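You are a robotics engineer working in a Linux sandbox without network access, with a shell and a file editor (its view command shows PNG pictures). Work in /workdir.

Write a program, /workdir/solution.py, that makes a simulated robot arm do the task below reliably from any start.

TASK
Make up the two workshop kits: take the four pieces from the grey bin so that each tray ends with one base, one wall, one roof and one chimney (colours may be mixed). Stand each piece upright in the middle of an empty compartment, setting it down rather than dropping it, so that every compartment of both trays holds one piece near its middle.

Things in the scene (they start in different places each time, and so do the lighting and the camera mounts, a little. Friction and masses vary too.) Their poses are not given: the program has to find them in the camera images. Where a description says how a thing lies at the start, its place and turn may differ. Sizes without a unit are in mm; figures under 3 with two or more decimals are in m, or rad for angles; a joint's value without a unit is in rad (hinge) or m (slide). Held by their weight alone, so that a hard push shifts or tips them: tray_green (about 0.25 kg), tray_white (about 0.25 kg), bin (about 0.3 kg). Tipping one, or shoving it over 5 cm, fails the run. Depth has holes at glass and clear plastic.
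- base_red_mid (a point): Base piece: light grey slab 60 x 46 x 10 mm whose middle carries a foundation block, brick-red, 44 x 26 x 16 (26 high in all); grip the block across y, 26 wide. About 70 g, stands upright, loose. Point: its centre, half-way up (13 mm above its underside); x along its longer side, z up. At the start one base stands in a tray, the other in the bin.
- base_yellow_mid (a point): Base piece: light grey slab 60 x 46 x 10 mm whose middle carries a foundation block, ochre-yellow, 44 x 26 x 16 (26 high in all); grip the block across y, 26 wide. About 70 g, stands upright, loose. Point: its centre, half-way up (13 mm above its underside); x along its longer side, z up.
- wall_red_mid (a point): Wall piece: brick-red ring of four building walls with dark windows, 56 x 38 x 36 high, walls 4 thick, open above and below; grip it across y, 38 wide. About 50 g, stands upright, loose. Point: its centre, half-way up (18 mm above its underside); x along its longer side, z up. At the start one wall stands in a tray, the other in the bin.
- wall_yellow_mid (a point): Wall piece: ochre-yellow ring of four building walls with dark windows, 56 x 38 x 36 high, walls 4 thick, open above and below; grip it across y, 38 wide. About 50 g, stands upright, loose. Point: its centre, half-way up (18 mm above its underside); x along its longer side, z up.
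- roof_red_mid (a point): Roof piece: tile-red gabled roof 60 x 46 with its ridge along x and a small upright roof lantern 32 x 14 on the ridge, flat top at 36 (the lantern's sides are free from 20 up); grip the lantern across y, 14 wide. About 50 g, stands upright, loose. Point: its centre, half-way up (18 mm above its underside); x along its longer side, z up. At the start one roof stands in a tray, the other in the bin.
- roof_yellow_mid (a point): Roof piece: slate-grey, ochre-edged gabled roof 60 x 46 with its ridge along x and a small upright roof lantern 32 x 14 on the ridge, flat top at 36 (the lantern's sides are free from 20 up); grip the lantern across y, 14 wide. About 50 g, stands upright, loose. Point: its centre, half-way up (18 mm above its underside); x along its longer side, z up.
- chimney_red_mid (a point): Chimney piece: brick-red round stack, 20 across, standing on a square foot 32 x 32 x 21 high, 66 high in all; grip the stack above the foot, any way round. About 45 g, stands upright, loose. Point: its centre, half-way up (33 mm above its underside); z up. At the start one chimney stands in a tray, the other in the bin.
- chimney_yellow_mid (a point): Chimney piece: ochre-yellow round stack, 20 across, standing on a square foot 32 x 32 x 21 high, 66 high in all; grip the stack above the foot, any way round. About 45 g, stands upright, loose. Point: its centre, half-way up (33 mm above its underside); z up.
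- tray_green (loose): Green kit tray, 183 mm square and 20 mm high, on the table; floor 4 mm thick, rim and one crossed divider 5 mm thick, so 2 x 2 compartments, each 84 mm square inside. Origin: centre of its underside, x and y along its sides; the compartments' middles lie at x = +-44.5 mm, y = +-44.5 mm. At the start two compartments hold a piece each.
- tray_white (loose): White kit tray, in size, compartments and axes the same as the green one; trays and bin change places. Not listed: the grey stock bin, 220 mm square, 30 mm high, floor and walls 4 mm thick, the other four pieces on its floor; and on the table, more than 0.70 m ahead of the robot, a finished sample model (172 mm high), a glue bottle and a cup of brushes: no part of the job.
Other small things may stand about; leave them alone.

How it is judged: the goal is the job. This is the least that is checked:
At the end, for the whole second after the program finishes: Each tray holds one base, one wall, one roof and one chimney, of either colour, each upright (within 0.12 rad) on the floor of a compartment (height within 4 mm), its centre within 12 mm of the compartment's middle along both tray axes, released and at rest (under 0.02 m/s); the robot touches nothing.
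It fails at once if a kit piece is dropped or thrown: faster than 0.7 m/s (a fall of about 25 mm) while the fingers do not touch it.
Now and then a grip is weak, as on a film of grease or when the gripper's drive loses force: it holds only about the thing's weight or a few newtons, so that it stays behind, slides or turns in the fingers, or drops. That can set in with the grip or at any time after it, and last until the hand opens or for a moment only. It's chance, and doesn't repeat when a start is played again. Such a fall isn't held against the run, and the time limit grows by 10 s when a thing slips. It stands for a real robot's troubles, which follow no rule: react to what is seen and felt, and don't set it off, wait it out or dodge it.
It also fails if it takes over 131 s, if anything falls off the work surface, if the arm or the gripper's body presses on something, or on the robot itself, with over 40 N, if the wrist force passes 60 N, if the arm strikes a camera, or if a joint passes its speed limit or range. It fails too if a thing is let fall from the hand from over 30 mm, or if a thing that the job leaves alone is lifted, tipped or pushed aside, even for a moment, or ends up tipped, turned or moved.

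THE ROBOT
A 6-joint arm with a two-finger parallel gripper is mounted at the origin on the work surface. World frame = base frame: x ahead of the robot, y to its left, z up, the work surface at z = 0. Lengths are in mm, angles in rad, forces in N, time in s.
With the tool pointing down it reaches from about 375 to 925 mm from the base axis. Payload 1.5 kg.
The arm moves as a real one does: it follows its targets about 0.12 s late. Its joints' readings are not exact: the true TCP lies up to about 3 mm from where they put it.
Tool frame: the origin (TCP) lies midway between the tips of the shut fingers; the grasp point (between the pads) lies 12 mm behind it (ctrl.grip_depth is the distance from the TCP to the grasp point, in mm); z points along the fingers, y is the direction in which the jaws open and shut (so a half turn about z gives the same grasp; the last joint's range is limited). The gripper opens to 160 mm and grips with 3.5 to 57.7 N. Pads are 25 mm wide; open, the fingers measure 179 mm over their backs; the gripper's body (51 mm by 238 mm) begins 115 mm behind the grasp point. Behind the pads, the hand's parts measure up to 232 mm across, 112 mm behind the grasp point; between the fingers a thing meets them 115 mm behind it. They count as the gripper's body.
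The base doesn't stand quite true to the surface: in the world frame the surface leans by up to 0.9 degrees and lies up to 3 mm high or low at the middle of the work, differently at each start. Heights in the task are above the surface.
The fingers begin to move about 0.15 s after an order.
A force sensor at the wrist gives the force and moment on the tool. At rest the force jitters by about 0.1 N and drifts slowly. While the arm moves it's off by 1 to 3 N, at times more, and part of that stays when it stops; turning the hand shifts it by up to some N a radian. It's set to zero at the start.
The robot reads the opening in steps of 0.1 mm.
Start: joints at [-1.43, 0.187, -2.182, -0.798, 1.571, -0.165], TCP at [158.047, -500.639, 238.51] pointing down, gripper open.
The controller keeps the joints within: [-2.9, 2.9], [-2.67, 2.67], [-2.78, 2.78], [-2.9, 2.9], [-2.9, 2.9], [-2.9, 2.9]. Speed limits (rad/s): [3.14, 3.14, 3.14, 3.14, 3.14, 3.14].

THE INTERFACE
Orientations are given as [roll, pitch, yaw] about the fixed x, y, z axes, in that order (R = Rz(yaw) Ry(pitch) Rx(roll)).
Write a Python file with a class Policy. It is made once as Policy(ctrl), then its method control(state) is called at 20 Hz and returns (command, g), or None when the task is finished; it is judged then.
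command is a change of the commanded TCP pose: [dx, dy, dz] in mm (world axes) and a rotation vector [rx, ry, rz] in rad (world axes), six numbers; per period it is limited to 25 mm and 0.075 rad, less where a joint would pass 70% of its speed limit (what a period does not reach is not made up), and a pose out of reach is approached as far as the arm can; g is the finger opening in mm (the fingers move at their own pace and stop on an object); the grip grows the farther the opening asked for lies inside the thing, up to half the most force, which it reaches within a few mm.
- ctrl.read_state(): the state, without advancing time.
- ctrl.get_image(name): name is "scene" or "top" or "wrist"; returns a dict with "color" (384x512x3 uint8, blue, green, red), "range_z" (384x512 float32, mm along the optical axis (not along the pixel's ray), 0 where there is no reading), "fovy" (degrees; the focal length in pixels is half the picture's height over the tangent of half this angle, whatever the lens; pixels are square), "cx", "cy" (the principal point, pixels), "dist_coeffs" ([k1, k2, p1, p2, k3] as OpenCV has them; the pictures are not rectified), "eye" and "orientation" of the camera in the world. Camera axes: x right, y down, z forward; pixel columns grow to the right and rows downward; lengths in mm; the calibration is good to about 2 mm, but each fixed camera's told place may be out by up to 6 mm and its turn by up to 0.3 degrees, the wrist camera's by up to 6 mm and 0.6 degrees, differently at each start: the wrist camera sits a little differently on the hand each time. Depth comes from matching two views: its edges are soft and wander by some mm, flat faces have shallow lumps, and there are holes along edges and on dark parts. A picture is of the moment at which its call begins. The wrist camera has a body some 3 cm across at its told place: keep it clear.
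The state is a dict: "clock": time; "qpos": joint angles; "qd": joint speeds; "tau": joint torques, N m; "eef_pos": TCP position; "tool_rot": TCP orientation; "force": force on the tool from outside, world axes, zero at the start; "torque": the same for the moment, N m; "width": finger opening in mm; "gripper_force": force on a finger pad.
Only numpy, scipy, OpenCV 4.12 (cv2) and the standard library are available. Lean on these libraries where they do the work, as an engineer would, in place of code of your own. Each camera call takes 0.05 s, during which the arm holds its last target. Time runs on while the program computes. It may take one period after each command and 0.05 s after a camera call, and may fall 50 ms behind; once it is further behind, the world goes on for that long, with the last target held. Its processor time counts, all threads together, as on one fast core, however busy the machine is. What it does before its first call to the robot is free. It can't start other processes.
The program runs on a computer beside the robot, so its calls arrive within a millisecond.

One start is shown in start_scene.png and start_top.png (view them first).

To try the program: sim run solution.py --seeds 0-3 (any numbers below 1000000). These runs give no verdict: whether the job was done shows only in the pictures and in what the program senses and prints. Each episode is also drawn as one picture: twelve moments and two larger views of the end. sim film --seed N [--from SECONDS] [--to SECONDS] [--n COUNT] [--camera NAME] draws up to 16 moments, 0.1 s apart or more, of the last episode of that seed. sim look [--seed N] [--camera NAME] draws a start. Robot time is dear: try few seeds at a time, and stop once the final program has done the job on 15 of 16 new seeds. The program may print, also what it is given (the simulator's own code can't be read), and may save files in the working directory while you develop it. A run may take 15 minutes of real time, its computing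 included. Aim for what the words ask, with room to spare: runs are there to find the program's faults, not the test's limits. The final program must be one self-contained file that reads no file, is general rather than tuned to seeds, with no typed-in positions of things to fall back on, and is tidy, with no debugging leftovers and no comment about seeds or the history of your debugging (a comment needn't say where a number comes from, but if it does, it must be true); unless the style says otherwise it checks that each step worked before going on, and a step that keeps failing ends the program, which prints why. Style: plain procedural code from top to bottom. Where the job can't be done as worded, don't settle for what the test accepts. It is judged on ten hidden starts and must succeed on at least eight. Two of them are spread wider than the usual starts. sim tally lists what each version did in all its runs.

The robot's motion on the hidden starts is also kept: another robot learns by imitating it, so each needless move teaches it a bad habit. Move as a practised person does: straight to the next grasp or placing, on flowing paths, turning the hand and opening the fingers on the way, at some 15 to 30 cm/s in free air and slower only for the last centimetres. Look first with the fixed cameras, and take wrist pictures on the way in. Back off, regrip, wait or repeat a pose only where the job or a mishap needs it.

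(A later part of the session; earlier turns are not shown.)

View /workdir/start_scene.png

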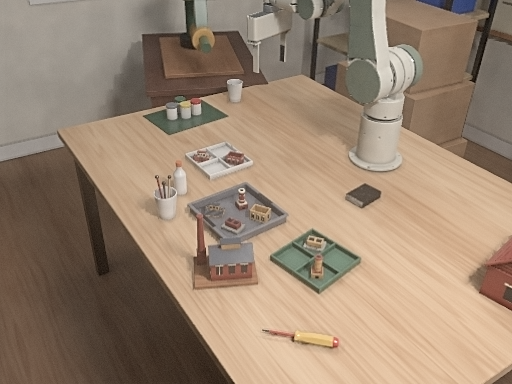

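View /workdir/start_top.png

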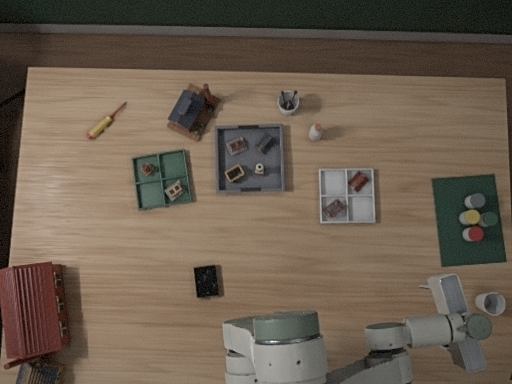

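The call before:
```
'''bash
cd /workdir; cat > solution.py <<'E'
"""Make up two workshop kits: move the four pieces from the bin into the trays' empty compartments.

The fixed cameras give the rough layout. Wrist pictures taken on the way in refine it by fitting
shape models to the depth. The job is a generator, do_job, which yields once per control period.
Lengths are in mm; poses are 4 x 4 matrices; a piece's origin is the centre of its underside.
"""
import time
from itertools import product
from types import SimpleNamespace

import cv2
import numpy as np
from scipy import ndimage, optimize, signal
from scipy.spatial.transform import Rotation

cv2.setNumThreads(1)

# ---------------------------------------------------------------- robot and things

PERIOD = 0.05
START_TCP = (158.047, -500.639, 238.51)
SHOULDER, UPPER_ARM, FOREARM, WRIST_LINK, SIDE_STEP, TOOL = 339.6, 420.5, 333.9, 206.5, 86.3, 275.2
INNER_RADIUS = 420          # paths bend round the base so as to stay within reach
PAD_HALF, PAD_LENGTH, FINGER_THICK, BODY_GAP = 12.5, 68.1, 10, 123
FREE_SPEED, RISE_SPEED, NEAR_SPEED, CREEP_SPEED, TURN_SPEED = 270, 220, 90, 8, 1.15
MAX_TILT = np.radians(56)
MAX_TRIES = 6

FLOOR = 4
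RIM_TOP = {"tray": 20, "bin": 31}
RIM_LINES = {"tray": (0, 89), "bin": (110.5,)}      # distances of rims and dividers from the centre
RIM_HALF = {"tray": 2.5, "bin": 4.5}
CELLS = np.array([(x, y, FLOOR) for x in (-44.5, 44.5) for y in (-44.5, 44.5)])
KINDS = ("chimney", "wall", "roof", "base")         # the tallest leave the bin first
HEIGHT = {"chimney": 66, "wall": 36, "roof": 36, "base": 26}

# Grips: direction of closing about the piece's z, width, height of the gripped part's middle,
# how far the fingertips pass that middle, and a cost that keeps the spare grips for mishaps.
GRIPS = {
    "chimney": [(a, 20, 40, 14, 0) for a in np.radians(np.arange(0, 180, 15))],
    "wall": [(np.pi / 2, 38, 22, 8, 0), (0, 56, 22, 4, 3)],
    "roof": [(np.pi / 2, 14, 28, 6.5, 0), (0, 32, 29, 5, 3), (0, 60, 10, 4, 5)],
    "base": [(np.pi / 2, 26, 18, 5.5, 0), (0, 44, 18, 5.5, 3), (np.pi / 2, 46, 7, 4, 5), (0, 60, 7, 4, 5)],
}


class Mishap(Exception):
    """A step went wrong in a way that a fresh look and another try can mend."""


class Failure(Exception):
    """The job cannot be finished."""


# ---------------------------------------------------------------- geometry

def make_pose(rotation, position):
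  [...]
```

View /workdir/a.png

```text
import 2.4107208251953125
0 0.78 [  69.1    -3.84 -196.74] 2047
1 0.72 [  68.24    2.   -197.65] 2075
2 0.69 [  65.76   -2.13 -195.85] 1880
3 0.79 [  70.04   -3.07 -199.3 ] 2058
4 0.69 [  64.52   -2.07 -203.35] 1846
5 0.68 [  61.62   -3.52 -200.79] 1908
6 0.75 [  67.14   -0.14 -196.93] 1990
7 0.75 [  66.25   -0.49 -197.  ] 1970
8 0.73 [  66.19   -3.83 -194.06] 1962
9 0.71 [  66.     -4.57 -197.75] 1937
10 0.8 [  70.69   -4.   -193.6 ] 1977
11 0.68 [  69.24    1.82 -201.94] 1882
view 0.022 [(False, array([567., 303.,   0.]), np.float64(-0.209)), (False, array([588.,   0.,   0.]), np.float64(-0.209)), (True, array([ 571.4 , -288.44,    0.52]), np.float64(0.102))]
    roof tray True [ 521.09 -242.49    5.04] 0.022 0.007 t 0.038 [1.   0.64 0.  ] [-45.35  50.92   3.88]
    chimney tray True [ 618.86 -323.36    4.07] 2.784 0.018 t 0.017 [1.   0.56 0.  ] [ 43.67 -39.5    4.  ]
view 0.017 [(False, array([567., 303.,   0.]), np.float64(-0.209)), (False, array([588.,   0.,   0.]), np.float64(-0.209)), (True, array([ 572.05, -287.65,   -0.46]), np.float64(0.101))]
    roof tray True [ 520.91 -243.15    4.09] 0.014 0.016 t 0.013 [0.94 0.61 0.  ] [-46.37  49.51   3.79]
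    chimney tray True [ 618.63 -324.76    2.68] 2.817 0.027 t 0.018 [1.   0.54 0.  ] [ 42.62 -41.55   3.76]
view 0.025 [(False, array([567., 303.,   0.]), np.float64(-0.209)), (True, array([583.16,   1.65,   2.75]), np.float64(-0.183)), (True, array([ 572.05, -287.65,   -0.46]), np.float64(0.101))]
    wall tray True [524.72 -43.64   5.81] 2.786 0.012 t 0.020 [1.   0.75 0.  ] [-49.22 -55.11   3.83]
    base tray True [630.64  40.39   7.48] 0.821 0.029 t 0.016 [1.   0.71 0.  ] [39.6  46.83  4.06]
    roof tray True [ 521.47 -242.77    2.02] 0.024 0.009 t 0.009 [1.   0.89 0.  ] [-45.78  49.79   1.71]
view 0.029 [(False, array([567., 303.,   0.]), np.float64(-0.209)), (True, array([583.38,   2.37,   2.06]), np.float64(-0.18)), (True, array([ 572.05, -287.65,   -0.46]), np.float64(0.101))]
    wall tray True [525.31 -43.5    5.34] 2.798 0.013 t 0.008 [0.79 0.52 0.  ] [-48.93 -55.47   4.01]
    base tray True [632.75  41.01   6.71] 0.898 0.024 t 0.012 [1.   0.66 0.03] [41.61 46.94  4.03]
view 0.025 [(True, array([558.55, 300.53,   5.15]), np.float64(-0.185)), (True, array([583.38,   2.37,   2.06]), np.float64(-0.18)), (True, array([ 572.05, -287.65,   -0.46]), np.float64(0.101))]
    roof bin True [615.49 324.98   9.1 ] 2.792 0.022 t 0.031 [1.   0.78 0.01] [51.43 34.58  3.84]
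    base bin True [577.71 239.06   7.9 ] 1.275 0.021 t 0.012 [1.   0.65 0.03] [ 30.13 -56.83   3.95]
    wall bin True [520.94 357.64  10.33] 1.387 0.027 t 0.011 [1.   0.64 0.  ] [-47.52  49.28   3.95]
    base tray True [631.77  42.03   4.07] 0.891 0.024 t 0.012 [0.88 0.69 0.  ] [40.49 47.72  1.36]
view 0.016 [(True, array([558.25, 301.98,   4.48]), np.float64(-0.191)), (True, array([583.38,   2.37,   2.06]), np.float64(-0.18)), (True, array([ 572.05, -287.65,   -0.46]), np.float64(0.101))]
    chimney bin True [505.21 276.7    8.23] 0.482 0.025 t 0.016 [1.  0.5 0. ] [-47.32 -34.81   3.88]
    roof bin True [616.11 325.19   8.34] 2.803 0.024 t 0.009 [1.   0.83 0.  ] [52.37 33.83  3.8 ]
    base bin True [577.97 240.27   7.38] 1.296 0.028 t 0.012 [0.93 0.64 0.02] [ 31.03 -56.8    4.09]
    wall bin True [521.28 358.07   9.81] 1.398 0.022 t 0.010 [0.78 0.25 0.  ] [-46.98  48.14   4.13]
view 0.018 [(True, array([558.37, 301.35,   4.44]), np.float64(-0.18)), (True, array([583.38,   2.37,   2.06]), np.float64(-0.18)), (True, array([ 572.05, -287.65,   -0.46]), np.float64(0.101))]
    chimney bin True [505.61 276.56   8.08] 0.530 0.036 t 0.009 [1.   0.69 0.  ] [-47.51 -33.77   3.76]
    roof bin True [616.26 324.64   8.3 ] 2.815 0.022 t 0.009 [1.   0.84 0.  ] [52.76 33.33  3.81]
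    base bin True [577.98 239.56   7.24] 1.292 0.013 t 0.011 [0.86 0.6  0.02] [ 30.31 -57.24   4.02]
    wall bin True [521.65 357.56   9.68] 1.388 0.019 t 0.008 [0.67 0.47 0.  ] [-46.23  48.81   4.02]
view 0.017 [(True, array([558.26, 300.35,   4.43]), np.float64(-0.192)), (True, array([583.38,   2.37,   2.06]), np.float64(-0.18)), (True, array([ 572.05, -287.65,   -0.46]), np.float64(0.101))]
    chimney bin True [505.71 276.55   8.23] 0.541 0.051 t 0.008 [1.   0.73 0.  ] [-47.06 -33.36   3.88]
    roof bin True [616.81 324.04   8.33] 2.812 0.035 t 0.009 [1.   0.87 0.  ] [52.89 34.51  3.86]
    base bin True [577.07 239.85   7.3 ] 1.300 0.018 t 0.009 [0.8  0.59 0.  ] [ 30.   -55.73   4.04]
    wall bin True [521.7  357.44   9.41] 1.396 0.028 t 0.009 [0.68 0.53 0.  ] [-46.85  49.11   3.75]
view 0.018 [(True, array([558.99, 300.89,   4.39]), np.float64(-0.194)), (True, array([583.38,   2.37,   2.06]), np.float64(-0.18)), (True, array([ 572.05, -287.65,   -0.46]), np.float64(0.101))]
    roof bin True [617.64 324.01   8.59] 2.803 0.007 t 0.008 [1.   0.81 0.  ] [53.1  34.04  3.77]
    base bin True [578.59 240.74   7.08] 1.276 0.013 t 0.011 [1.   0.75 0.  ] [ 30.8  -55.19   3.8 ]
view 0.015 [(True, array([559.66, 300.22,   4.36]), np.float64(-0.19)), (True, array([583.38,   2.37,   2.06]), np.float64(-0.18)), (True, array([ 572.05, -287.65,   -0.46]), np.float64(0.101))]
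    chimney bin True [506.88 275.54   7.76] 0.496 0.022 t 0.008 [0.96 0.69 0.  ] [-47.18 -34.12   3.95]
    roof bin True [617.53 323.76   8.88] 2.780 0.012 t 0.010 [1.  0.8 0. ] [52.39 34.1   3.97]
    base bin True [578.35 240.63   7.29] 1.287 0.018 t 0.011 [1.   0.67 0.02] [ 29.59 -54.93   3.91]
    wall bin True [522.04 356.25   9.15] 1.394 0.013 t 0.008 [0.92 0.58 0.  ] [-47.51  48.01   3.91]
view 0.016 [(True, array([557.39, 300.85,   4.46]), np.float64(-0.196)), (True, array([583.38,   2.37,   2.06]), np.float64(-0.18)), (True, array([ 572.05, -287.65,   -0.46]), np.float64(0.101))]
    chimney bin True [505.39 275.36   8.49] 0.551 0.021 t 0.010 [1.   0.69 0.  ] [-46.09 -35.07   3.87]
    roof bin True [615.41 324.23   7.99] 2.806 0.023 t 0.009 [1.   0.81 0.  ] [52.33 34.26  3.77]
    base bin True [575.2  239.96   7.43] 1.287 0.018 t 0.010 [1.   0.73 0.01] [ 29.27 -56.22   3.96]
    wall bin True [521.02 356.18   9.61] 1.381 0.012 t 0.008 [0.9  0.48 0.01] [-46.49  47.25   4.05]
view 0.014 [(True, array([557.64, 300.31,   4.5 ]), np.float64(-0.194)), (True, array([583.38,   2.37,   2.06]), np.float64(-0.18)), (True, array([ 572.05, -287.65,   -0.46]), np.float64(0.101))]
    chimney bin True [505.41 274.93   8.46] 0.506 0.020 t 0.013 [0.62 0.35 0.  ] [-46.39 -34.95   3.67]
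    roof bin True [615.41 323.39   8.15] 2.792 0.015 t 0.009 [1.   0.82 0.  ] [52.18 33.83  4.02]
    base bin True [576.01 238.88   7.73] 1.286 0.007 t 0.008 [1.   0.76 0.  ] [ 29.85 -56.69   3.98]
    wall bin True [520.63 356.32   9.24] 1.386 0.008 t 0.008 [1.   0.58 0.  ] [-47.18  47.85   3.85]
```

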